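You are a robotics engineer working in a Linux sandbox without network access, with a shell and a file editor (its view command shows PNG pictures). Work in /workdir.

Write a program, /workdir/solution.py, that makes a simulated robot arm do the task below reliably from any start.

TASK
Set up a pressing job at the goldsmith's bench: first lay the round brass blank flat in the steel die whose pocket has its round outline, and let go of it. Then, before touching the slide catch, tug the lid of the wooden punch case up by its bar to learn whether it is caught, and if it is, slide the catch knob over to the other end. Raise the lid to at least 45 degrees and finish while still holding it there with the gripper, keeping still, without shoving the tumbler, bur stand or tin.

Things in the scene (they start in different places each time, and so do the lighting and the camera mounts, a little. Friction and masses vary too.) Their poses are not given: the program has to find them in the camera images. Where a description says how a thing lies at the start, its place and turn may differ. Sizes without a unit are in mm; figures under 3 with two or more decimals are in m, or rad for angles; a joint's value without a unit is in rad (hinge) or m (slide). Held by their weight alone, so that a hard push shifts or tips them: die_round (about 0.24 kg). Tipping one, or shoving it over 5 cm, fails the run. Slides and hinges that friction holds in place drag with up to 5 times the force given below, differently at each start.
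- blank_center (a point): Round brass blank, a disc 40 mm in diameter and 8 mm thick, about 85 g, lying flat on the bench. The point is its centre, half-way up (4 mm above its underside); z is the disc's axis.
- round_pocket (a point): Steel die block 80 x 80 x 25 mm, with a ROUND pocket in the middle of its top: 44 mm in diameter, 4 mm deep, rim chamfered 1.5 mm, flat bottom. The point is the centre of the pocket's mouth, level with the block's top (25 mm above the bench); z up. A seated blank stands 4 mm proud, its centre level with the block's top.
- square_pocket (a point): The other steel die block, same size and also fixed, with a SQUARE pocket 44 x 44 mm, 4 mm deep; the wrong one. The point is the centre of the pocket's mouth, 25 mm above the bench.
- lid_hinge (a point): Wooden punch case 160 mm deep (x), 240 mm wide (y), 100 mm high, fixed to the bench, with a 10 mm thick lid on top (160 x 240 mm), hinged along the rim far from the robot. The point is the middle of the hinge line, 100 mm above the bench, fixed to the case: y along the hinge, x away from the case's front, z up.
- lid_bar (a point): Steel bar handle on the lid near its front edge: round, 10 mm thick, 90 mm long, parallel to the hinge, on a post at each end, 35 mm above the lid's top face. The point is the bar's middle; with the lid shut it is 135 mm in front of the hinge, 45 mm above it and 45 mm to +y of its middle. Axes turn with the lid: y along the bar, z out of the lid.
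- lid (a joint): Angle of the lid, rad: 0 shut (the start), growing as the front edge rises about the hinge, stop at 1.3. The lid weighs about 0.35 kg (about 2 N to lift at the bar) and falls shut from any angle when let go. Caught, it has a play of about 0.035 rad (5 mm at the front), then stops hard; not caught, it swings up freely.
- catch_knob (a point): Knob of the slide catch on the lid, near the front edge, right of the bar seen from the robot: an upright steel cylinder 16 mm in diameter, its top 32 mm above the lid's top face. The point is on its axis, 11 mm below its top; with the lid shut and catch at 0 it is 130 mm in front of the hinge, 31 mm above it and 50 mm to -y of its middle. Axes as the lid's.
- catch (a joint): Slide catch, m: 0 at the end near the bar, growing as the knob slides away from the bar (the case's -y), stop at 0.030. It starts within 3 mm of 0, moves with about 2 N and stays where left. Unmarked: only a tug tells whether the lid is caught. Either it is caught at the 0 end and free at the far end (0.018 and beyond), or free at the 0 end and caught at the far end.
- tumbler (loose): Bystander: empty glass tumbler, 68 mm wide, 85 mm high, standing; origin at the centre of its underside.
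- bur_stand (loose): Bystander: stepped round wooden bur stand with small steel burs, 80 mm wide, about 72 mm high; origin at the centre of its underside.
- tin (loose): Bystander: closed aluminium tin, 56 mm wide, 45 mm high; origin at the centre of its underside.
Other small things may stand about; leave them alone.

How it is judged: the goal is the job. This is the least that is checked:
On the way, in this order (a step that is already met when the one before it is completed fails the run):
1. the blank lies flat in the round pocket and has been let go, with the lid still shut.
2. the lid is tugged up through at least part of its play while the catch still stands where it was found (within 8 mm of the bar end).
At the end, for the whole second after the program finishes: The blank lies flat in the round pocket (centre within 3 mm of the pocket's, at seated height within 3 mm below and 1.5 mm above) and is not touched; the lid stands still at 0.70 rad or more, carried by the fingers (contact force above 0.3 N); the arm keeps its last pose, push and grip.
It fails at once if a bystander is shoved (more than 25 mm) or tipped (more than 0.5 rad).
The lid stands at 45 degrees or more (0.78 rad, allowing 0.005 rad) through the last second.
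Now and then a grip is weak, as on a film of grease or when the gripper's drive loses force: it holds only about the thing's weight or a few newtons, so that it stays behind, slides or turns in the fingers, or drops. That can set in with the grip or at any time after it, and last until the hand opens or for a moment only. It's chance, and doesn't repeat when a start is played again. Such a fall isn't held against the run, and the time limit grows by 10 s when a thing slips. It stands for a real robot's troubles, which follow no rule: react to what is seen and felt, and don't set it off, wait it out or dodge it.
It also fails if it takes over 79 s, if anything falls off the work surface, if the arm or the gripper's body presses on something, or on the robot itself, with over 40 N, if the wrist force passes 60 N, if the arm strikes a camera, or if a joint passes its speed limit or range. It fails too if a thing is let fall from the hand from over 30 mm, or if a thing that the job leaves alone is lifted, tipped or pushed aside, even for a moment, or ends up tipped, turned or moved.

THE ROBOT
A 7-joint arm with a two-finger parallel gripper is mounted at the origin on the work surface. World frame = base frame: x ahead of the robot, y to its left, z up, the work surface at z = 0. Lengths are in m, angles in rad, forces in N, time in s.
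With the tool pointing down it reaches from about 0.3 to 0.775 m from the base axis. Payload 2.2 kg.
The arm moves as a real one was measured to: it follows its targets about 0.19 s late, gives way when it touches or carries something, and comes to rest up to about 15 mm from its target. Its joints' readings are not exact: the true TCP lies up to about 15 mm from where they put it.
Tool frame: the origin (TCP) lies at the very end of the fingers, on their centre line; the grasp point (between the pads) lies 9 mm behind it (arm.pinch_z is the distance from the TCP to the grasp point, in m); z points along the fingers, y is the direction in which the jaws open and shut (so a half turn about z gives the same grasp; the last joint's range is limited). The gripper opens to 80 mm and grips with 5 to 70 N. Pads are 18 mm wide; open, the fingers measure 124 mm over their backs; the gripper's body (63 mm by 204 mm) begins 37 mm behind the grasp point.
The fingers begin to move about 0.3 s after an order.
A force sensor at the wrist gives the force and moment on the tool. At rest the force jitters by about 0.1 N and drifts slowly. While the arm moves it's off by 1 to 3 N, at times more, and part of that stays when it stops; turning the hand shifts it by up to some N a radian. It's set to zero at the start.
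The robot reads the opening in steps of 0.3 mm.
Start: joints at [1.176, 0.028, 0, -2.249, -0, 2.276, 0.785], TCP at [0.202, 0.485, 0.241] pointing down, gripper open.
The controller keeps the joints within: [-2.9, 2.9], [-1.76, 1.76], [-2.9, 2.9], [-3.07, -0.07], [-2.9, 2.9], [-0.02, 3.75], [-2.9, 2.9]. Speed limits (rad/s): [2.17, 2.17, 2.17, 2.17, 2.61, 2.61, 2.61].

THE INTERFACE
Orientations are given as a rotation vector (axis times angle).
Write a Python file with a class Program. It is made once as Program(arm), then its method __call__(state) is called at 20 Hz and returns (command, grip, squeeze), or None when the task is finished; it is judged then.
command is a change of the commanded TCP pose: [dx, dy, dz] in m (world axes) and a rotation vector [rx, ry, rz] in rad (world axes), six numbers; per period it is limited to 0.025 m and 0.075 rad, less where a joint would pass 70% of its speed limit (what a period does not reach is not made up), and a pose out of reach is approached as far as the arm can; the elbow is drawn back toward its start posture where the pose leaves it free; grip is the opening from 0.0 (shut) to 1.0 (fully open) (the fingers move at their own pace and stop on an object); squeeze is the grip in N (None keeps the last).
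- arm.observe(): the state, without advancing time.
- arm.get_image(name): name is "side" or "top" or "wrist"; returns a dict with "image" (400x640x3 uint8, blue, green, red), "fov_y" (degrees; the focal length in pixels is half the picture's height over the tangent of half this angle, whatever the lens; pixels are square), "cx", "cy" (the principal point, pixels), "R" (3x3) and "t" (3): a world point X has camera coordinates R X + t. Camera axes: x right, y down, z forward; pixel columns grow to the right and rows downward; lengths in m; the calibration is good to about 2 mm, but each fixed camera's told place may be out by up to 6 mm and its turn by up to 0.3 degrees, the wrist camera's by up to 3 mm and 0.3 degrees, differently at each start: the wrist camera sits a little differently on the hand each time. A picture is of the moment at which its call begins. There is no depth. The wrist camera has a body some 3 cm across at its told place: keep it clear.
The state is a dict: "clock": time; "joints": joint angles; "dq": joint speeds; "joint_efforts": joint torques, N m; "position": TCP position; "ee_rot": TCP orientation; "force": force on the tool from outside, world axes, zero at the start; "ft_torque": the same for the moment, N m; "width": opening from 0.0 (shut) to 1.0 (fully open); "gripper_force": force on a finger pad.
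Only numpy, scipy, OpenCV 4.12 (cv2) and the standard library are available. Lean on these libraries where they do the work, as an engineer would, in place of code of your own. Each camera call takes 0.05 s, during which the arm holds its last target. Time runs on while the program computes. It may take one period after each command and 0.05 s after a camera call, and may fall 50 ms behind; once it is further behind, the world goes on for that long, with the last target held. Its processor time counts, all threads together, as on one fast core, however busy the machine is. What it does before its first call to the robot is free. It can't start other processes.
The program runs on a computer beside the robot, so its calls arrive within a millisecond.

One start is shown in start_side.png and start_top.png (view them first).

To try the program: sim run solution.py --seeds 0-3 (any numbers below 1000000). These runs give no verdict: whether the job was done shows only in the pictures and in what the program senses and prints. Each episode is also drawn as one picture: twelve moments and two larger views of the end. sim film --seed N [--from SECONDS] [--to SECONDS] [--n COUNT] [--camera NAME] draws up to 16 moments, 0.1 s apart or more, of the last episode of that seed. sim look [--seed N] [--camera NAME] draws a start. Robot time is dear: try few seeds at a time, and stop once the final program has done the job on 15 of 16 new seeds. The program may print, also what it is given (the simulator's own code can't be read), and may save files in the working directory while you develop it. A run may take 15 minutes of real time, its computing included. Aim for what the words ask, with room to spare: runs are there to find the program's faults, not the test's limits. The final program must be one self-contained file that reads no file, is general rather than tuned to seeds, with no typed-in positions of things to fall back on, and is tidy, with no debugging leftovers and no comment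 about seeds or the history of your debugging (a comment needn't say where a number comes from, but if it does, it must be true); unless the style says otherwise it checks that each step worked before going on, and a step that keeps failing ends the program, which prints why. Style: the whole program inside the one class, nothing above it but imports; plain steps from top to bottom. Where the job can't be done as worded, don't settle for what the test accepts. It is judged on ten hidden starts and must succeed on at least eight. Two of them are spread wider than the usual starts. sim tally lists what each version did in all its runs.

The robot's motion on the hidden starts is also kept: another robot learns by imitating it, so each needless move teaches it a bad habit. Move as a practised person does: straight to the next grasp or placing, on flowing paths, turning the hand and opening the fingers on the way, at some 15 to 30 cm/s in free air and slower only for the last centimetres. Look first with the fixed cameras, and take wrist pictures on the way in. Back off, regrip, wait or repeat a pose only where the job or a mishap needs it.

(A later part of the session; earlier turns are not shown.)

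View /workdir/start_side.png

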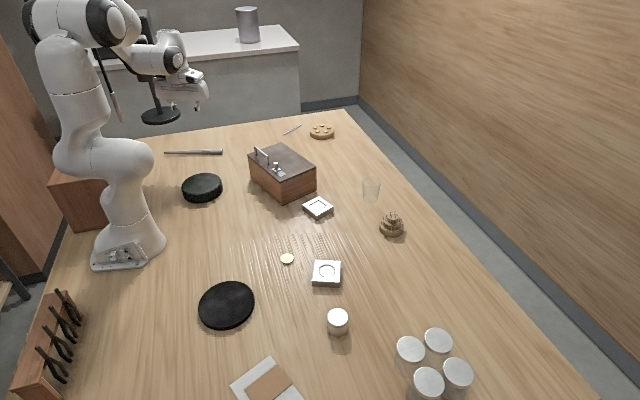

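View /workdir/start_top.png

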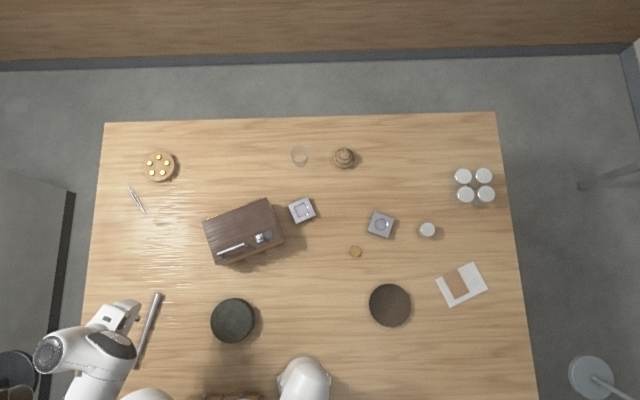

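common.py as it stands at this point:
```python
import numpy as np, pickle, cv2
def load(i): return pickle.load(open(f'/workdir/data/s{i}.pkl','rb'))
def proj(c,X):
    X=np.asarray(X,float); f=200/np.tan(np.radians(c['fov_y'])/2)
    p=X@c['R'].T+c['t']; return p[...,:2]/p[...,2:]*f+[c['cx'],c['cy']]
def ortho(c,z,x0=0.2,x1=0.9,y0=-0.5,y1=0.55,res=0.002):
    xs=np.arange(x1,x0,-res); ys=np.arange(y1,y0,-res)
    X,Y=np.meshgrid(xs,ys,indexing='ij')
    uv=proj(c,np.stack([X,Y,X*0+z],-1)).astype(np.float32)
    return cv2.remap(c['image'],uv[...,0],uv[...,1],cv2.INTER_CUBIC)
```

```bash
cd /workdir; cat > solution.py <<'E'
from collections import deque

import cv2
import numpy as np
from scipy import ndimage, optimize
from scipy.spatial.transform import Rotation


class Program:
    """Lays the blank in the round die, then tugs, frees and raises the lid.

    The job is a generator that yields one command per period.
    A hand pose is [x, y, z, yaw, lean]: fingers down, leaning about the tool's x axis.
    A thing's pose is [x, y, z, rotation vector]. The case's origin is the bar's middle.
    """

    PERIOD = 0.05
    SPEED = 0.27            # m/s in free air
    TURN_RATE = 1.0         # rad/s
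    TRIES = 4

    # Weights on log blue, green, red: each mix is higher on the thing than around it.
    STEEL, BRASS, WALNUT, BLACK = (1, 0, -1), (-1, 1, 0), (0.7, -2.7, 1.7), (0, -1, 0)

    HINGE = np.array([0.135, 0.0, -0.045])      # from the bar's middle, in the case's axes
    KNOB = np.array([0.005, -0.095, -0.014])
    CATCH_TRAVEL = 0.030
    LID_ANGLE = 0.97
    BAR_DEPTH = 0.012       # of the fingertips below the bar's axis
    TIP_GAP = 0.0025        # under the fingertips when taking the blank, so that it can enter the pocket

    def __init__(self, arm):
        self.arm = arm
        self.disc = np.r_[self.circle(0.0202, -0.004), self.circle(0.0202, 0.004)]
        self.die_top = self.lattice([-0.04, 0.04], [-0.04, 0.04], [0.0])
        self.case_box = self.lattice([-0.025, 0.135], [-0.165, 0.075], [-0.145, -0.035])
        self.steps = self.job()

    def __call__(self, state):
        self.state = state
        try:
            return next(self.steps, None)
        except RuntimeError as reason:
            print(f"Stopped at {state['clock']:.1f} s: {reason}")
            return None

    # ------------------------------------------------------------------ the job

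    def job(self):
        self.start_servo()
        self.survey_bench()
        self.calibrate_wrist_camera()

        for _ in range(self.TRIES + 1):
            trouble = (yield from self.take_blank()) or (yield from self.lay_blank())
            if not trouble:
                break
            print(f"Blank: {trouble}.")
            yield from self.find_blank_again()
        else:
            raise RuntimeError(f"the blank could not be seated: {trouble}")

        yield from self.reach_bar()
        for _ in range(self.TRIES + 2):
            trouble = (yield from self.grip_bar()) or (yield from self.tug_and_raise_lid())
            if not trouble:
                print("Done: the blank is seated and the lid is held open.")
                return
            print(f"Lid: {trouble}.")
            if trouble == "caught":
                yield from self.slide_catch()
            else:
                yield from self.return_to_bar()
        raise RuntimeError(f"the lid could not be raised: {trouble}")

    def take_blank(self):
        """Comes down on the blank until the fingertips feel what it lies on, then grips it."""
        pick_yaw, self.lay_yaw = self.choose_yaws()
        self.held = None
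        self.opening, self.squeeze = 0.058, 25.0
        self.sightings = 0

        def over_blank(height):
            return lambda: np.r_[self.blank[:2], self.blank[2] - 0.004 + height, pick_yaw, 0]

        yield from self.swing(over_blank(0.010), self.look_at_blank, landing=0.07)
        if not self.sightings:
            return "not seen under the hand"
        if not (yield from self.feel_down(over_blank(0), self.look_at_blank)):
            return "no bench felt beside it"
        floor = self.hand[2]
        self.lead[2] = floor + self.TIP_GAP
        self.restart_servo(self.lead, axis=[0, 0, 1])
        yield from self.wait(0.4, until=lambda: self.hand[2] > floor + 0.0005)
        yield from self.close_fingers()
        if abs(self.width - 0.040) > 0.003:
            return "missed by the fingers"
        rise = np.clip(self.hand[2] - floor, 0, 0.005)
        self.held = np.array([0, 0, rise - 0.004, 0, 0, 0])
        return None

    def lay_blank(self):
        """Carries the blank to the pocket, lowers it in, lets go and checks it from above."""
        self.sightings = 0

        def dropped():
            return self.width < 0.034

        def over_pocket(height):
            def goal():
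                spot = self.die[:3] + [0, 0, 0.004 + height] - self.attitude.apply(self.held[:3])
                return np.r_[spot, self.lay_yaw, 0]
            return goal

        yield from self.swing(over_pocket(0.009), self.look_at_pocket, landing=0.06, until=dropped)
        if dropped():
            return "slipped out of the fingers"
        if not self.sightings:
            raise RuntimeError("the round die is not where the fixed cameras showed it")
        felt = yield from self.feel_down(over_pocket(0), self.look_at_pocket, aim=0.0012, until=dropped)
        if dropped():
            return "slipped out of the fingers"
        if not felt:
            raise RuntimeError("no die felt under the blank")

        self.restart_servo(self.hand, axis=[0, 0, 1])
        self.opening = 0.058
        self.held = None
        yield from self.wait(1.0, until=lambda: self.width > 0.045)
        self.blank = np.r_[self.die[:3], 0, 0, 0]
        self.seat_errors = []
        above = self.lead + [0, 0, 0.075, 0, 0]
        yield from self.move(lambda: above, 0.13, self.look_at_seat)
        yield from self.wait(0.6, self.look_at_seat, until=lambda: len(self.seat_errors) >= 2)
        if not self.seat_errors or np.median(self.seat_errors) > 0.0028:
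            return "not seated in the pocket"
        return None

    def find_blank_again(self):
        """Rises to look around for a blank that is not where it should be."""
        self.held = None
        self.opening = 0.058
        self.restart_servo(self.hand)
        yield from self.wait(0.8, until=lambda: self.width > 0.045)
        for height in (0.14, 0.28):
            view = np.r_[self.lead[:2], height, self.lead[3:]]
            yield from self.move(lambda: view, 0.22)
            yield from self.wait(0.5)
            cam = self.wrist_picture()
            spot, score = self.search_brass(cam, self.free_bench)
            found = self.fit_solid(cam, np.r_[spot, 0, 0, 0], self.disc, self.BRASS, 0.015, (0.02, 0.02, 0.02))
            if found is not None and score > 0.04:
                self.blank = found
                return
        spot, score = self.search_brass(self.arm.get_image("top"), self.free_bench)
        if score < 0.03:
            raise RuntimeError("the blank is nowhere to be seen")
        self.blank = np.r_[spot + self.drift, 0, 0, 0]

    def reach_bar(self):
        self.sightings = 0
        self.opening = 0.058
        self.case[:3] += self.drift
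        yield from self.swing(lambda: self.at_case([0, 0, 0.02]), self.look_at_case, landing=0.10)
        if not self.sightings:
            raise RuntimeError("the case is not where the fixed cameras showed it")
        self.opening = 0.036

    def grip_bar(self):
        grasp = self.at_case([0, 0, -self.BAR_DEPTH])
        self.squeeze = 30.0
        yield from self.move(lambda: grasp, 0.10)
        yield from self.wait(1.5, until=lambda: np.linalg.norm(self.hand[:3] - grasp[:3]) < 0.006)
        yield from self.close_fingers()
        return None if abs(self.width - 0.010) < 0.003 else "bar missed by the fingers"

    def tug_and_raise_lid(self):
        """Pulls the bar along its arc: slowly through the play, then on up if nothing stops it."""
        shut = self.hand[2]
        unloaded = self.force.copy()
        angle = 0.0
        self.trimming[:3] = 0
        while angle < self.LID_ANGLE:
            rate = 0.25 if self.hand[2] < shut + 0.010 else 0.9
            angle = min(angle + rate * self.PERIOD, self.LID_ANGLE)
            self.lead = self.on_lid_arc(angle)
            yield from self.tick()
            if self.width < 0.006:
                return "bar slipped out of the fingers"
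            if unloaded[2] - self.force[2] > 9 and self.hand[2] < shut + 0.025:
                self.lead = self.on_lid_arc(0)
                self.restart_servo(self.lead)
                return "caught"
        yield from self.wait(1.2, until=lambda: self.width < 0.006)
        if self.width < 0.006:
            return "bar slipped out of the fingers"
        if np.linalg.norm(self.hand[:3] - self.lead[:3]) > 0.018:
            raise RuntimeError("the lid did not come up far enough")
        return None

    def slide_catch(self):
        """Runs the open fingers off the bar's end, pushes the knob to its far stop and comes back."""
        self.opening = 0.036
        yield from self.wait(1.0, until=lambda: self.width > 0.016)
        self.trimming[:] = 1
        touch = self.KNOB + [0, 0.008 + 0.009, -0.004]      # knob's radius and half a pad
        gap = self.at_case(touch + [0, 0.008, 0])
        yield from self.move(lambda: gap, 0.15)
        yield from self.wait(1.5, until=lambda: np.linalg.norm(self.hand[:3] - gap[:3]) < 0.012)
        self.opening = 0.006
        yield from self.wait(1.0, until=lambda: self.width < 0.014)

        along = -Rotation.from_rotvec([0, 0, self.case[5]]).apply([0, 1, 0])
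        stop = self.at_case(touch - [0, self.CATCH_TRAVEL, 0])
        beyond = stop + np.r_[0.035 * along, 0, 0, 0]
        unloaded = self.force.copy()

        def left():
            return (stop - self.hand)[:3] @ along

        def arrived():
            push = (unloaded - self.force) @ along
            return push > (14 if left() < 0.005 else 22) or left() < -0.004

        self.trimming[:3] = 0
        yield from self.move(lambda: beyond, 0.05, until=arrived)
        yield from self.wait(0.6, until=arrived)
        if left() > 0.007:
            raise RuntimeError("the catch stuck short of its far end")
        self.opening = 0.036
        self.restart_servo(gap)
        self.trimming[:] = 1
        yield from self.wait(1.0, until=lambda: self.width > 0.018)

    def return_to_bar(self):
        """After a slip the lid has fallen shut: comes back over the bar from wherever the hand is."""
        self.restart_servo(self.hand)
        self.trimming[:] = 1
        self.opening = 0.036
        yield from self.wait(1.0, until=lambda: self.width > 0.02)
        if self.hand[2] > self.case[2] + 0.02:
            yield from self.move(lambda: self.at_case([0, 0, 0.02]), 0.18)

    def at_case(self, offset, lean=0.0):
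        """Hand pose at an offset from the shut bar, with the jaws across the bar."""
        yaw = self.case[5]
        return np.r_[self.case[:3] + Rotation.from_rotvec([0, 0, yaw]).apply(offset), yaw + np.pi / 2, lean]

    def on_lid_arc(self, angle):
        lean = 0.3 * angle
        bar = self.HINGE - Rotation.from_rotvec([0, angle, 0]).apply(self.HINGE)
        return self.at_case(bar + Rotation.from_rotvec([0, lean, 0]).apply([0, 0, -self.BAR_DEPTH]), lean)

    # ------------------------------------------------------------------ moving

    @staticmethod
    def rotation(pose):
        return Rotation.from_euler("xz", [np.pi + pose[4], pose[3]])

    def start_servo(self):
        self.lead = np.r_[self.state["position"], self.state["joints"][0], 0]
        self.force = self.state["force"].copy()
        self.read_state()
        self.lead = self.hand.copy()
        self.sent = self.hand[:3].copy(), self.attitude
        self.trim, self.trimming = np.zeros(6), np.ones(6)
        self.trail = deque([self.lead.copy()] * 8, maxlen=8)
        self.recent = deque([self.lead.copy()] * 3, maxlen=3)
        self.expected = self.lead.copy()
        self.opening, self.squeeze = 0.08, 25.0
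        self.last_look = 0.0

    def read_state(self):
        self.attitude = Rotation.from_rotvec(self.state["ee_rot"])
        turn = (self.rotation(self.lead).inv() * self.attitude).as_rotvec()
        self.hand = np.r_[self.state["position"], self.lead[3] - turn[2], self.lead[4] + turn[0]]
        self.width = 0.08 * self.state["width"]
        self.force += 0.6 * (self.state["force"] - self.force)

    def restart_servo(self, pose, axis=(1, 1, 1)):
        """Drops the motion still queued along the given axes and holds the given pose there."""
        which = np.r_[axis, [all(axis)] * 2].astype(bool)
        values = pose[which]
        for queued in (self.lead, self.expected, *self.trail, *self.recent):
            queued[which] = values
        self.trim[:3][which[:3]] = 0

    def tick(self, look=None):
        """One period: follows the lead pose, smoothed, and trims away the arm's steady error."""
        periods = 1
        if look and self.state["clock"] > self.last_look + 0.19 and look():
            self.last_look = self.state["clock"]
            periods = 2
        for _ in range(periods):
            self.trail.append(self.lead.copy())
            self.recent.append(np.mean(self.trail, axis=0))
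            self.expected += 0.36 * (self.recent[0] - self.expected)
        smooth = self.recent[-1]
        position = smooth[:3] + self.trim[:3]
        attitude = Rotation.from_rotvec(self.trim[3:]) * self.rotation(smooth)
        step, turn = position - self.sent[0], (attitude * self.sent[1].inv()).as_rotvec()
        step *= min(1, 0.024 / (np.linalg.norm(step) + 1e-9))
        turn *= min(1, 0.072 / (np.linalg.norm(turn) + 1e-9))
        self.sent = self.sent[0] + step, Rotation.from_rotvec(turn) * self.sent[1]
        yield np.r_[step, turn], self.opening / 0.08, self.squeeze

        self.read_state()
        error = np.r_[np.clip(self.expected[:3] - self.hand[:3], -0.005, 0.005),
                      np.clip((self.rotation(self.expected) * self.attitude.inv()).as_rotvec(), -0.01, 0.01)]
        calm = 1 / (1 + (np.linalg.norm(smooth[:3] - self.expected[:3]) / 0.02) ** 2)
        self.trim += periods * calm * 0.14 * error * self.trimming
        self.trim = np.clip(self.trim, -0.04, 0.04)
        return periods * self.PERIOD

    def wait(self, seconds, look=None, until=lambda: False):
        while seconds > 0 and not until():
            seconds -= yield from self.tick(look)

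    def move(self, goal, speed, look=None, until=lambda: False):
        """Leads the hand straight to a goal; returns while it is still moving, so that moves blend."""
        elapsed = self.PERIOD
        while not until():
            way = goal() - self.lead
            time_left = max(np.linalg.norm(way[:3]) / speed, np.linalg.norm(way[3:]) / self.TURN_RATE)
            self.lead = self.lead + way * min(1, elapsed / (time_left + 1e-9))
            arrived = time_left <= elapsed
            elapsed = yield from self.tick(look)
            if arrived:
                return

    def swing(self, goal, look, landing, until=lambda: False):
        """Leads the hand over the lowest clear arch to a goal that the pictures keep refining."""
        start = self.lead.copy()
        lifts = self.choose_arch(start, goal())
        phases = np.linspace(0, 1, 80)
        path = self.arch(start, goal(), lifts, phases)
        legs = np.linalg.norm(np.diff(path[:, :3], axis=0), axis=1)
        speed = np.minimum(self.SPEED, landing + 1.8 * (legs.sum() - legs.cumsum()))
        times = np.r_[0, np.maximum(legs / speed, abs(np.diff(path[:, 3])) / self.TURN_RATE).cumsum()]
        time = 0.0
        elapsed = self.PERIOD
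        while time < times[-1] and not until():
            time += elapsed
            self.lead = self.arch(start, goal(), lifts, np.interp([time], times, phases))[0]
            elapsed = yield from self.tick(look)

    def feel_down(self, goal, look, aim=0.003, until=lambda: False):
        """Sinks slowly on a goal, pausing just above it if off centre, until something pushes back."""
        unloaded = deque([self.force[2]], maxlen=8)
        patience, elapsed, committed = 2.0, self.PERIOD, False
        while not until():
            target = goal()
            height = self.hand[2] - target[2]
            if height < 0.008 and self.force[2] - np.median(unloaded) > 2.5:
                return True
            if self.lead[2] < target[2] - 0.03:
                return False
            if height > 0.005:
                unloaded.append(self.force[2])
            centred = np.linalg.norm(self.hand[:2] - target[:2]) < aim
            committed |= (centred and height < 0.014) or patience < 0
            patience -= elapsed
            self.lead[:2] = target[:2]
            self.lead[2] -= 0.025 * elapsed
            if not committed:
                self.lead[2] = max(self.lead[2], target[2] + 0.005)
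            elapsed = yield from self.tick(look if height > 0.004 else None)
        return False

    def close_fingers(self):
        self.opening = 0.0
        before = self.width
        widths = deque([np.inf], maxlen=3)

        def stopped():
            widths.append(self.width)
            return self.width < before - 0.003 and np.ptp(widths) < 0.0005

        yield from self.wait(1.5, until=stopped)

    # ------------------------------------------------------------------ keeping clear

    @staticmethod
    def arch(start, goal, lifts, phases):
        """Cubic Bezier path that leaves straight up and arrives straight down."""
        up = np.array([0, 0, 1, 0, 0])
        t = phases[:, None]
        return ((1 - t) ** 3 * start + 3 * (1 - t) ** 2 * t * (start + lifts[0] * up)
                + 3 * (1 - t) * t ** 2 * (goal + lifts[1] * up) + t ** 3 * goal)

    def clearance(self, poses, obstacles):
        """For each hand pose, the least distance from the hand to the upright posts [x, y, top, radius]."""
        # Parts of the hand: centre ahead of the TCP, half sizes along tool x and y, height of the underside.
        parts = [(0, 0.010, 0.043, 0.0), (0, 0.013, 0.052, 0.02), (0, 0.032, 0.102, 0.045),
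                 (0.06, 0.024, 0.023, 0.075), (0, 0.06, 0.06, 0.11)]
        dx, dy, dz = (obstacles[:, :3] + self.drift - poses[:, None, :3]).transpose(2, 0, 1)
        cos, sin = np.cos(poses[:, 3:4]), np.sin(poses[:, 3:4])
        ahead, aside = cos * dx + sin * dy, abs(cos * dy - sin * dx)
        gaps = [np.maximum(np.hypot(np.maximum(abs(ahead - centre) - half_x, 0), np.maximum(aside - half_y, 0))
                           - obstacles[:, 3], underside - dz)
                for centre, half_x, half_y, underside in parts]
        return np.min(gaps, axis=(0, 2))

    def choose_yaws(self):
        """Hand yaws for taking and laying the blank: clear of everything, with the least turning."""
        options = []
        for spot, obstacles in ((self.blank[:3] - [0, 0, 0.004], np.r_[self.obstacles, self.die_posts]),
                                (self.die[:3], self.obstacles)):
            yaws = np.arctan2(spot[1], spot[0]) + np.arange(-1.8, 3.3, 0.08)
            room = self.clearance(np.c_[np.tile(spot, (len(yaws), 1)), yaws], obstacles)
            options.append((yaws, 150 * np.maximum(0.022 - room, 0) + 800 * np.maximum(0.009 - room, 0)))
        (picks, pick_cost), (lays, lay_cost) = options
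        cost = (pick_cost + 0.25 * (picks - self.lead[3]) ** 2)[:, None] + (picks[:, None] - lays) ** 2
        cost += lay_cost + 0.25 * (lays - self.case[5] - np.pi / 2) ** 2
        pick, lay = np.unravel_index(cost.argmin(), cost.shape)
        return picks[pick], lays[lay]

    def choose_arch(self, start, goal):
        """Lifts at both ends of the shortest arch that has as much room as its ends allow."""
        phases = np.linspace(0, 1, 21)
        obstacles = np.r_[self.obstacles, self.die_posts]
        ends = self.clearance(np.array([start, goal]), obstacles)
        from_ends = np.minimum(ends[0] + 0.06 * phases, ends[1] + 0.06 * (1 - phases))
        wanted = np.minimum(0.03, from_ends - 0.003)
        top = max(start[2], goal[2])
        candidates = [(max(top - start[2], 0) * 0.7 + first, last)
                      for first in (0.0, 0.06, 0.11, 0.18) for last in (0.08, 0.13, 0.2, 0.28)]
        paths = [self.arch(start, goal, lifts, phases) for lifts in candidates]
        order = np.argsort([np.linalg.norm(np.diff(path[:, :3], axis=0), axis=1).sum() for path in paths])
        shortfalls = {}
        for i in order:
            if start[2] < 0.05 and candidates[i][0] < 0.06:
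                continue
            shortfalls[i] = np.max(wanted - self.clearance(paths[i], obstacles))
            if shortfalls[i] <= 0:
                break
        return candidates[min(shortfalls, key=shortfalls.get)]

    # ------------------------------------------------------------------ the fixed cameras

    def survey_bench(self):
        """Finds the case, the dies, the blank and whatever stands in the way."""
        top, side = self.arm.get_image("top"), self.arm.get_image("side")
        self.drift = np.zeros(3)    # what the arm's readings add to the fixed cameras' places

        self.case = self.search_case(top)
        grid, warm, _, light = self.plan_view(top, 0.025)
        reach = np.hypot(grid[..., 0], grid[..., 1])
        footprint = self.project(top, self.place(self.case, self.case_box * 1.1)).astype(np.float32)
        on_case = cv2.fillConvexPoly(np.zeros((400, 640), np.uint8), cv2.convexHull(footprint).astype(int), 1)
        free = self.sample(on_case, self.project(top, grid)) == 0
        self.free_bench = free & (reach > 0.28) & (reach < 0.8)

        def claim(score, radius, limit=0.8):
            cell = np.unravel_index(np.where(free & (reach < limit), score, -np.inf).argmax(), score.shape)
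            free[np.linalg.norm(grid - grid[cell], axis=2) < radius] = False
            return cell

        steel = np.clip(-warm, 0, 0.45) * (light > -1.2)
        yaws = np.radians(np.arange(0, 90, 10))
        squares = np.stack([self.contrast(steel, (0.041, 0.041), yaw) for yaw in yaws])
        dies = []
        for _ in range(2):
            cell = claim(2 * squares.max(axis=0) - self.contrast(steel, 0.046), 0.065)
            rough = np.r_[grid[cell], 0, 0, yaws[squares[:, cell[0], cell[1]].argmax()]]
            die = self.fit_solid(top, rough, self.die_top, self.STEEL, 0.006, (0.01, 0.01, 0, 0, 0, 0.1))
            dies.append(rough if die is None else die)
        wrong, self.die = sorted(dies, key=lambda die: self.roundness(top, die))

        spot, score = self.search_brass(top, self.free_bench, side)
        if score < 0.02:
            raise RuntimeError("no brass blank seen on the bench")
        self.blank = np.r_[spot, 0, 0, 0]

        tin = grid[claim(self.contrast(steel, 0.03), 0.05)]
        foreign = cv2.morphologyEx((free & ((steel > 0.25) | (light < -1.0))).astype(np.uint8),
                                   cv2.MORPH_OPEN, np.ones((3, 3))) > 0
        clutter = [np.r_[point[:2], 0.09 if shiny > 0.25 else 0.03, 0.012] for point, shiny in
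                   zip(grid[::8, ::8][foreign[::8, ::8]], steel[::8, ::8][foreign[::8, ::8]])]
        free &= ~ndimage.binary_dilation(foreign, iterations=14)
        _, side_warm, _, side_light = self.plan_view(side, 0.025)
        rough = [self.contrast(np.minimum(abs(cv2.Laplacian(view, -1, ksize=3)), 0.5), 0.036)
                 for view in (light, side_light)]
        stand = grid[claim(np.minimum(*rough), 0.06, 0.95)]
        tumbler = grid[claim(self.contrast(np.clip(-warm, -0.03, 0.15), 0.036, rim=0.02), 0.06, 0.95)]

        lid = self.lattice(np.linspace(-0.02, 0.13, 9), np.linspace(-0.16, 0.07, 13), [-0.035])
        lid = lid[(abs(lid[:, 0] - 0.055) > 0.07) | (abs(lid[:, 1] + 0.045) > 0.11)]
        fittings = self.lattice([0], np.linspace(-0.095, 0.045, 8), [0.005])
        block = self.lattice(*[np.linspace(-0.03, 0.03, 3)] * 2, [0])
        self.die_posts = self.posts(self.place(self.die, block), 0.012)
        self.obstacles = np.vstack([
            self.posts(self.place(self.case, np.r_[lid, fittings]), 0.008),
            self.posts(self.place(wrong, block), 0.012),
            np.r_[self.along_ray(top, tin, 0.04)[:2], 0.045, 0.03],
            np.r_[self.along_ray(top, stand, 0.03)[:2], 0.075, 0.045],
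            np.r_[self.along_ray(top, tumbler, 0.045)[:2], 0.085, 0.04],
            *clutter])

    def search_case(self, top):
        grid, _, red, _ = self.plan_view(top, 0.11, cell=0.005)
        yaws = np.radians(np.arange(-90, 90, 6))
        scores = np.stack([self.contrast(np.clip(red, -0.02, 0.08), (0.082, 0.122), yaw, 0.024, 0.005)
                           for yaw in yaws])
        turn, row, column = np.unravel_index(scores.argmax(), scores.shape)
        bar = self.place(np.r_[grid[row, column], 0, 0, yaws[turn]], [-0.055, 0.045, 0.035])
        case = np.r_[bar, 0, 0, yaws[turn]]
        if scores.max() < 0.01:
            raise RuntimeError("no punch case seen on the bench")
        fitted = self.fit_solid(top, case, self.case_box, self.WALNUT, 0.015, (0.01, 0.01, 0, 0, 0, 0.1))
        return case if fitted is None else fitted

    def search_brass(self, cam, allowed, second_cam=None):
        """The most brass-coloured spot of the blank's size, and how much it stands out."""
        grid, warm, red, _ = self.plan_view(cam, 0.008)
        score = np.minimum(self.contrast(warm, 0.018), -3 * self.contrast(red, 0.018))
        if second_cam:
            _, warm, red, _ = self.plan_view(second_cam, 0.008)
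            support = ndimage.maximum_filter(self.contrast(warm - 3 * red, 0.018), 7)
            score = np.minimum(score, support / 2)
        uv = self.project(cam, grid)
        in_view = np.all((uv > 20) & (uv < [620, 380]), axis=2) & ~self.behind_hand(cam, uv)
        score = np.where(allowed & in_view, score, -1)
        cell = np.unravel_index(score.argmax(), score.shape)
        return grid[cell] - [0, 0, 0.004], score[cell]

    def roundness(self, cam, die):
        """Above zero if the pocket's rim shows on a circle rather than in a square's corners."""
        shade = self.mix(cam, self.BLACK)
        ridges = abs(cv2.GaussianBlur(shade, (0, 0), 1.5) - shade)
        circle = self.circle(0.0225, 0, 48)
        circle = circle[abs(circle[:, :2]).min(axis=1) > 0.011]
        square = circle * (0.022 / abs(circle).max(axis=1, keepdims=True))
        on_circle, on_square = (self.sample(ridges, self.project(cam, self.place(die, rim))[None]).mean()
                                for rim in (circle, square))
        return np.log(on_circle / on_square)

    def plan_view(self, cam, height, cell=0.0025):
        """The bench seen from above at a height: points, and warmth, redness and lightness against the wood."""
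        grid = np.stack(np.meshgrid(np.arange(0.2, 0.95, cell), np.arange(-0.65, 0.65, cell), [height],
                                    indexing="ij"), axis=-1)[:, :, 0]
        view = self.sample(cam["image"], self.project(cam, grid)).astype(np.float32)
        log = np.log(cv2.GaussianBlur(view, (0, 0), 0.8) + 4)
        blue, green, red = (log - np.median(log[::4, ::4], axis=(0, 1))).transpose(2, 0, 1)
        return grid, red - blue, red - green - 0.35 * (red - blue), np.ascontiguousarray(green)

    @staticmethod
    def contrast(field, half, yaw=None, rim=0.011, cell=0.0025):
        """Mean of a field within a disc, or a turned rectangle, less its mean just outside."""
        size = int((np.linalg.norm(half) + rim) / cell) + 1
        x, y = np.mgrid[-size:size + 1, -size:size + 1] * cell
        if yaw is None:
            outside = np.hypot(x, y) - half
        else:
            cos, sin = np.cos(yaw), np.sin(yaw)
            outside = np.maximum(abs(cos * x + sin * y) - half[0], abs(cos * y - sin * x) - half[1])
        core, ring = outside <= 0, (outside > 0) & (outside <= rim)
        return cv2.filter2D(field, -1, (core / core.sum() - ring / ring.sum()).astype(np.float32))

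    # ------------------------------------------------------------------ the wrist camera

    def calibrate_wrist_camera(self):
        """Finds how the camera sits on the hand from where it sees the black pads' edges."""
        self.camera_shift = np.zeros(3)
        pad = np.array([[[8.7, 2, -5.6], [8.7, 8, -5.6]], [[8.7, 9, -8.6], [8.7, 9.3, -18.5]]]) / 1000
        pad[..., 1] += self.width / 2
        edges = np.r_[pad, (pad * [1, -1, 1])[:, ::-1]]
        cam = dict(self.wrist_picture()["on_hand"], jaws=None)
        seen = self.fit_edges(cam, np.zeros(6), edges, self.BLACK, 0.005, (0.003, 0.003, 0.003, 0, 0, 0.005))
        if seen is not None and np.linalg.norm(seen[:3]) < 0.006:
            self.camera_shift = seen[:3]

    def wrist_picture(self):
        """A wrist picture with its corrected pose, in the world and ("on_hand") in the tool frame."""
        state = self.arm.observe()
        cam = dict(self.arm.get_image("wrist"))
        turned = cam["R"] @ Rotation.from_rotvec(state["ee_rot"]).as_matrix()
        cam["t"] = cam["t"] + turned @ self.camera_shift
        on_hand = dict(cam, R=turned, t=cam["t"] + cam["R"] @ state["position"])
        half = 0.04 * state["width"] - 0.002
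        on_hand["jaws"] = self.project(on_hand, [[0.009, -half, -0.002], [0.009, half, -0.002], [0.032, 0, -0.066]])
        return dict(cam, jaws=on_hand["jaws"], on_hand=on_hand)

    def behind_hand(self, cam, uv):
        """Which pixels the fingers, the gripper's body or a held blank may cover."""
        if cam.get("jaws") is None:
            return np.zeros(uv.shape[:-1], bool)
        left, right, _ = cam["jaws"]
        u, v = uv[..., 0], uv[..., 1]
        hidden = (v > 362) | ((v > left[1]) & ((u < left[0]) | (u > right[0])))
        if "on_hand" in cam and self.held is not None:
            hidden |= np.linalg.norm(uv - self.project(cam["on_hand"], self.held[:3]), axis=-1) < 68
        return hidden

    def within_sight(self, thing, distance):
        offset = thing[:3] - self.hand[:3]
        return np.hypot(*offset[:2]) < distance and offset[2] > -0.2

    def look_at_blank(self):
        if not self.within_sight(self.blank, 0.07):
            return False
        found = self.fit_solid(self.wrist_picture(), self.blank, self.disc, self.BRASS,
                               0.008 if self.sightings else 0.03, (0.02, 0.02, 0.002))
        if found is not None:
            self.drift[:2] += found[:2] - self.blank[:2]
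            self.die[:2] += found[:2] - self.blank[:2]
            self.blank = found
            self.sightings += 1
        return True

    def look_at_pocket(self):
        if not self.within_sight(self.die, 0.06):
            return False
        cam = self.wrist_picture()
        held = self.fit_solid(cam["on_hand"], self.held, self.disc, self.BRASS, 0.008, (0.005, 0.002, 0))
        if held is not None:
            self.held = held
        found = self.fit_die(cam, 0.006 if self.sightings else 0.02)
        if found is not None:
            self.die = found
            self.sightings += 1
        return True

    def look_at_seat(self):
        if self.hand[2] < self.die[2] + 0.006:
            return False
        cam = self.wrist_picture()
        die = self.fit_die(cam, 0.008)
        if die is not None:
            blank = self.fit_solid(cam, np.r_[die[:5], 0], self.disc * [1, 1, 0.5] + [0, 0, 0.002], self.BRASS,
                                   0.012, (0.01, 0.01, 0))
            if blank is not None:
                self.seat_errors.append(np.linalg.norm(blank[:2] - die[:2]))
        return True

    def look_at_case(self):
        if not self.within_sight(self.case, 0.07) or abs(self.hand[3] - self.case[5] - np.pi / 2) > 0.6:
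            return False
        found = self.fit_solid(self.wrist_picture(), self.case, self.case_box, self.WALNUT,
                               0.008 if self.sightings else 0.025, (0.01, 0.01, 0.01, 0.02, 0.02, 0.03))
        if found is not None:
            self.case = found
            self.sightings += 1
        return True

    def fit_die(self, cam, reach):
        return self.fit_solid(cam, self.die, self.die_top, self.STEEL, reach, (0.01, 0.01, 0.003, 0.01, 0.01, 0.1))

    # ------------------------------------------------------------------ fitting outlines

    def fit_solid(self, cam, pose, solid, colour, reach, slack):
        """Fits the silhouette of a convex solid, given by its corner points."""
        uv = self.project(cam, self.place(pose, solid)).astype(np.float32)
        corners = solid[cv2.convexHull(uv, returnPoints=False).ravel()]
        return self.fit_edges(cam, pose, np.stack([corners, np.roll(corners, -1, 0)], 1), colour, reach, slack)

    def fit_edges(self, cam, guess, edges, colour, reach, slack):
        """The pose that puts a model's edges on the picture's, or None if too few of them agree.

        The outline is first slid by up to `reach` to its best match. `slack` says how far
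        each number of the pose may be from the guess; those without slack stay as they are.
        """
        field = self.mix(cam, colour)
        lengths = np.r_[0, np.linalg.norm(edges[:, 1] - edges[:, 0], axis=1).cumsum()]
        along = np.interp((np.arange(96) + 0.5) / 96 * lengths[-1], lengths, np.arange(len(lengths)))
        first, last = edges[along.astype(int)].transpose(1, 0, 2)
        points = first + (along % 1)[:, None] * (last - first)
        uv = self.project(cam, self.place(guess, points))
        tangent = self.project(cam, self.place(guess, points + 0.001 * (last - first))) - uv
        tangent /= np.linalg.norm(tangent, axis=1, keepdims=True)
        outward = tangent[:, ::-1] * [1, -1]

        def visible(pixels):
            return np.all((pixels > 6) & (pixels < [634, 394]), axis=-1) & ~self.behind_hand(cam, pixels)

        depth = cam["R"][2] @ self.place(guess, points.mean(axis=0)) + cam["t"][2]
        span = reach * self.focal(cam) / depth
        shifts = self.lattice(*[np.linspace(-span, span, 21)] * 2)
        tried = uv[:, None] + shifts
        across = max(2.5, span / 10) * outward[:, None]
        drop = np.clip(self.sample(field, tried - across) - self.sample(field, tried + across), -0.3, 0.3)
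        uv = uv + shifts[(drop * visible(tried)).sum(axis=0).argmax()]

        loose = np.flatnonzero(slack)
        scale = np.asarray(slack)[loose]
        pose = np.array(guess, float)
        for window, loss in ((max(5, span / 3), "soft_l1"), (5, "soft_l1"), (3, "cauchy")):
            offsets = np.arange(-window, window, 0.25)
            lines = uv[:, None] + offsets[:, None] * outward[:, None]
            profile = np.mean([self.sample(field, lines + k * tangent[:, None]) for k in (-2, 0, 2)], axis=0)
            slope = -4 * ndimage.gaussian_filter1d(profile, 4, axis=1, order=1, mode="nearest")
            shown = visible(uv)
            used = shown & (slope.max(axis=1) > 0.01)
            if used.sum() < 18:
                return None
            found = (uv + offsets[slope.argmax(axis=1), None] * outward)[used]

            def misfit(change):
                pose[loose] = guess[loose] + change * scale
                gaps = self.project(cam, self.place(pose, points[used])) - found
                return np.r_[np.sum(gaps * outward[used], axis=1), change]

            best = optimize.least_squares(misfit, (pose - guess)[loose] / scale, loss=loss, max_nfev=6).x
            errors = misfit(best)[:used.sum()]
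            uv = self.project(cam, self.place(pose, points))
        return pose if np.sum(abs(errors) < 1.5) > 0.6 * shown.sum() else None

    # ------------------------------------------------------------------ geometry and pixels

    @staticmethod
    def lattice(*axes):
        return np.stack(np.meshgrid(*axes), axis=-1).reshape(-1, len(axes))

    @staticmethod
    def circle(radius, height, count=32):
        angles = np.linspace(0, 2 * np.pi, count, endpoint=False)
        return np.c_[radius * np.cos(angles), radius * np.sin(angles), np.full(count, height)]

    @staticmethod
    def posts(points, radius):
        return np.c_[points, np.full(len(points), radius)]

    @staticmethod
    def place(pose, points):
        return np.asarray(points) @ cv2.Rodrigues(np.array(pose[3:6], float))[0].T + pose[:3]

    @staticmethod
    def focal(cam):
        return cam["image"].shape[0] / 2 / np.tan(np.radians(cam["fov_y"]) / 2)

    def project(self, cam, points):
        local = np.asarray(points) @ cam["R"].T + cam["t"]
        return local[..., :2] / np.maximum(local[..., 2:], 0.01) * self.focal(cam) + [cam["cx"], cam["cy"]]

    @staticmethod
    def along_ray(cam, point, height):
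        """Where the camera's ray through a point is at the given height."""
        eye = -cam["R"].T @ cam["t"]
        return eye + (point - eye) * (height - eye[2]) / (point[2] - eye[2])

    @staticmethod
    def sample(image, uv):
        return cv2.remap(image, uv.astype(np.float32), None, cv2.INTER_LINEAR, borderMode=cv2.BORDER_REPLICATE)

    @staticmethod
    def mix(cam, weights):
        return cv2.log(cv2.GaussianBlur(cam["image"].astype(np.float32), (0, 0), 0.8) + 4) @ np.float32(weights)
E
cat > t7.py <<'E'
from common import *; import time, sys, glob
from solution import Program
np.set_printoptions(precision=3,suppress=True,linewidth=200)
class A:
    def __init__(s,d): s.d=d
    def get_image(s,n): return s.d[n]
    def observe(s): return s.d['st']
ims=[]
ids=eval(sys.argv[1]) if len(sys.argv)>1 else range(24)
for i in ids:
    d=load(i); p=Program(A(d)); p.state=d['st']; p.start_servo(); t=time.time(); p.held=None
    rr=[]; o=p.roundness
    p.roundness=lambda c,x:(rr.append(o(c,x)),rr[-1])[1]
    p.survey_bench(); t1=time.time()-t; p.calibrate_wrist_camera(); t=time.time()
    a,b=p.choose_yaws(); t2=time.time()-t
    P=np.r_[p.blank[:2],0,a,0]; D=np.r_[p.die[:3],b,0]; t=time.time()
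    ar=[p.choose_arch(p.lead,P+[0,0,.01,0,0]),p.choose_arch(P,D+[0,0,.009,0,0]),p.choose_arch(D+[0,0,.075,0,0],p.at_case([0,0,.02]))]; t3=time.time()-t
    print(i,np.array([t1,t2,t3]),'round',np.array(rr),'yaw',np.degrees([a,b]).round(),'room',p.clearance(P[None],np.r_[p.obstacles,p.die_posts]),p.clearance(D[None],p.obstacles),np.ravel(ar),p.camera_shift*1000,len(p.obstacles),round(p.search_brass(d['top'],p.free_bench,d['side'])[1],3))
    im=cv2.resize(d['top']['image'],None,fx=2,fy=2,interpolation=cv2.INTER_CUBIC)
    U=lambda X:(proj(d['top'],X)*2+.5).round().astype(np.int32)
    for q in p.obstacles: cv2.polylines(im,[U(p.circle(q[3],q[2])+[q[0],q[1],0])],True,(0,0,255))
    for H,c in((P,(255,0,0)),(D,(0,200,0))):
        f=np.r_[H[:3],0,0,H[3]]
        cv2.polylines(im,[U(p.place(f,np.array([[1,1,0],[1,-1,0],[-1,-1,0],[-1,1,0]])*[.032,.102,0])),U(p.place(f,p.circle(.02,0)+[.066,0,0])),U(p.place(f,p.circle(.02,0)))],True,c)
    ims.append(im[230:630,370:1010])
ims+=[ims[0]*0]*(-len(ims)%12)
for k in range(len(ims)//12): cv2.imwrite(f'pics/m{k}.png',np.vstack([np.hstack(ims[12*k+3*r:12*k+3*r+3]) for r in range(4)]))
E
OMP_NUM_THREADS=1 python3 t7.py
```

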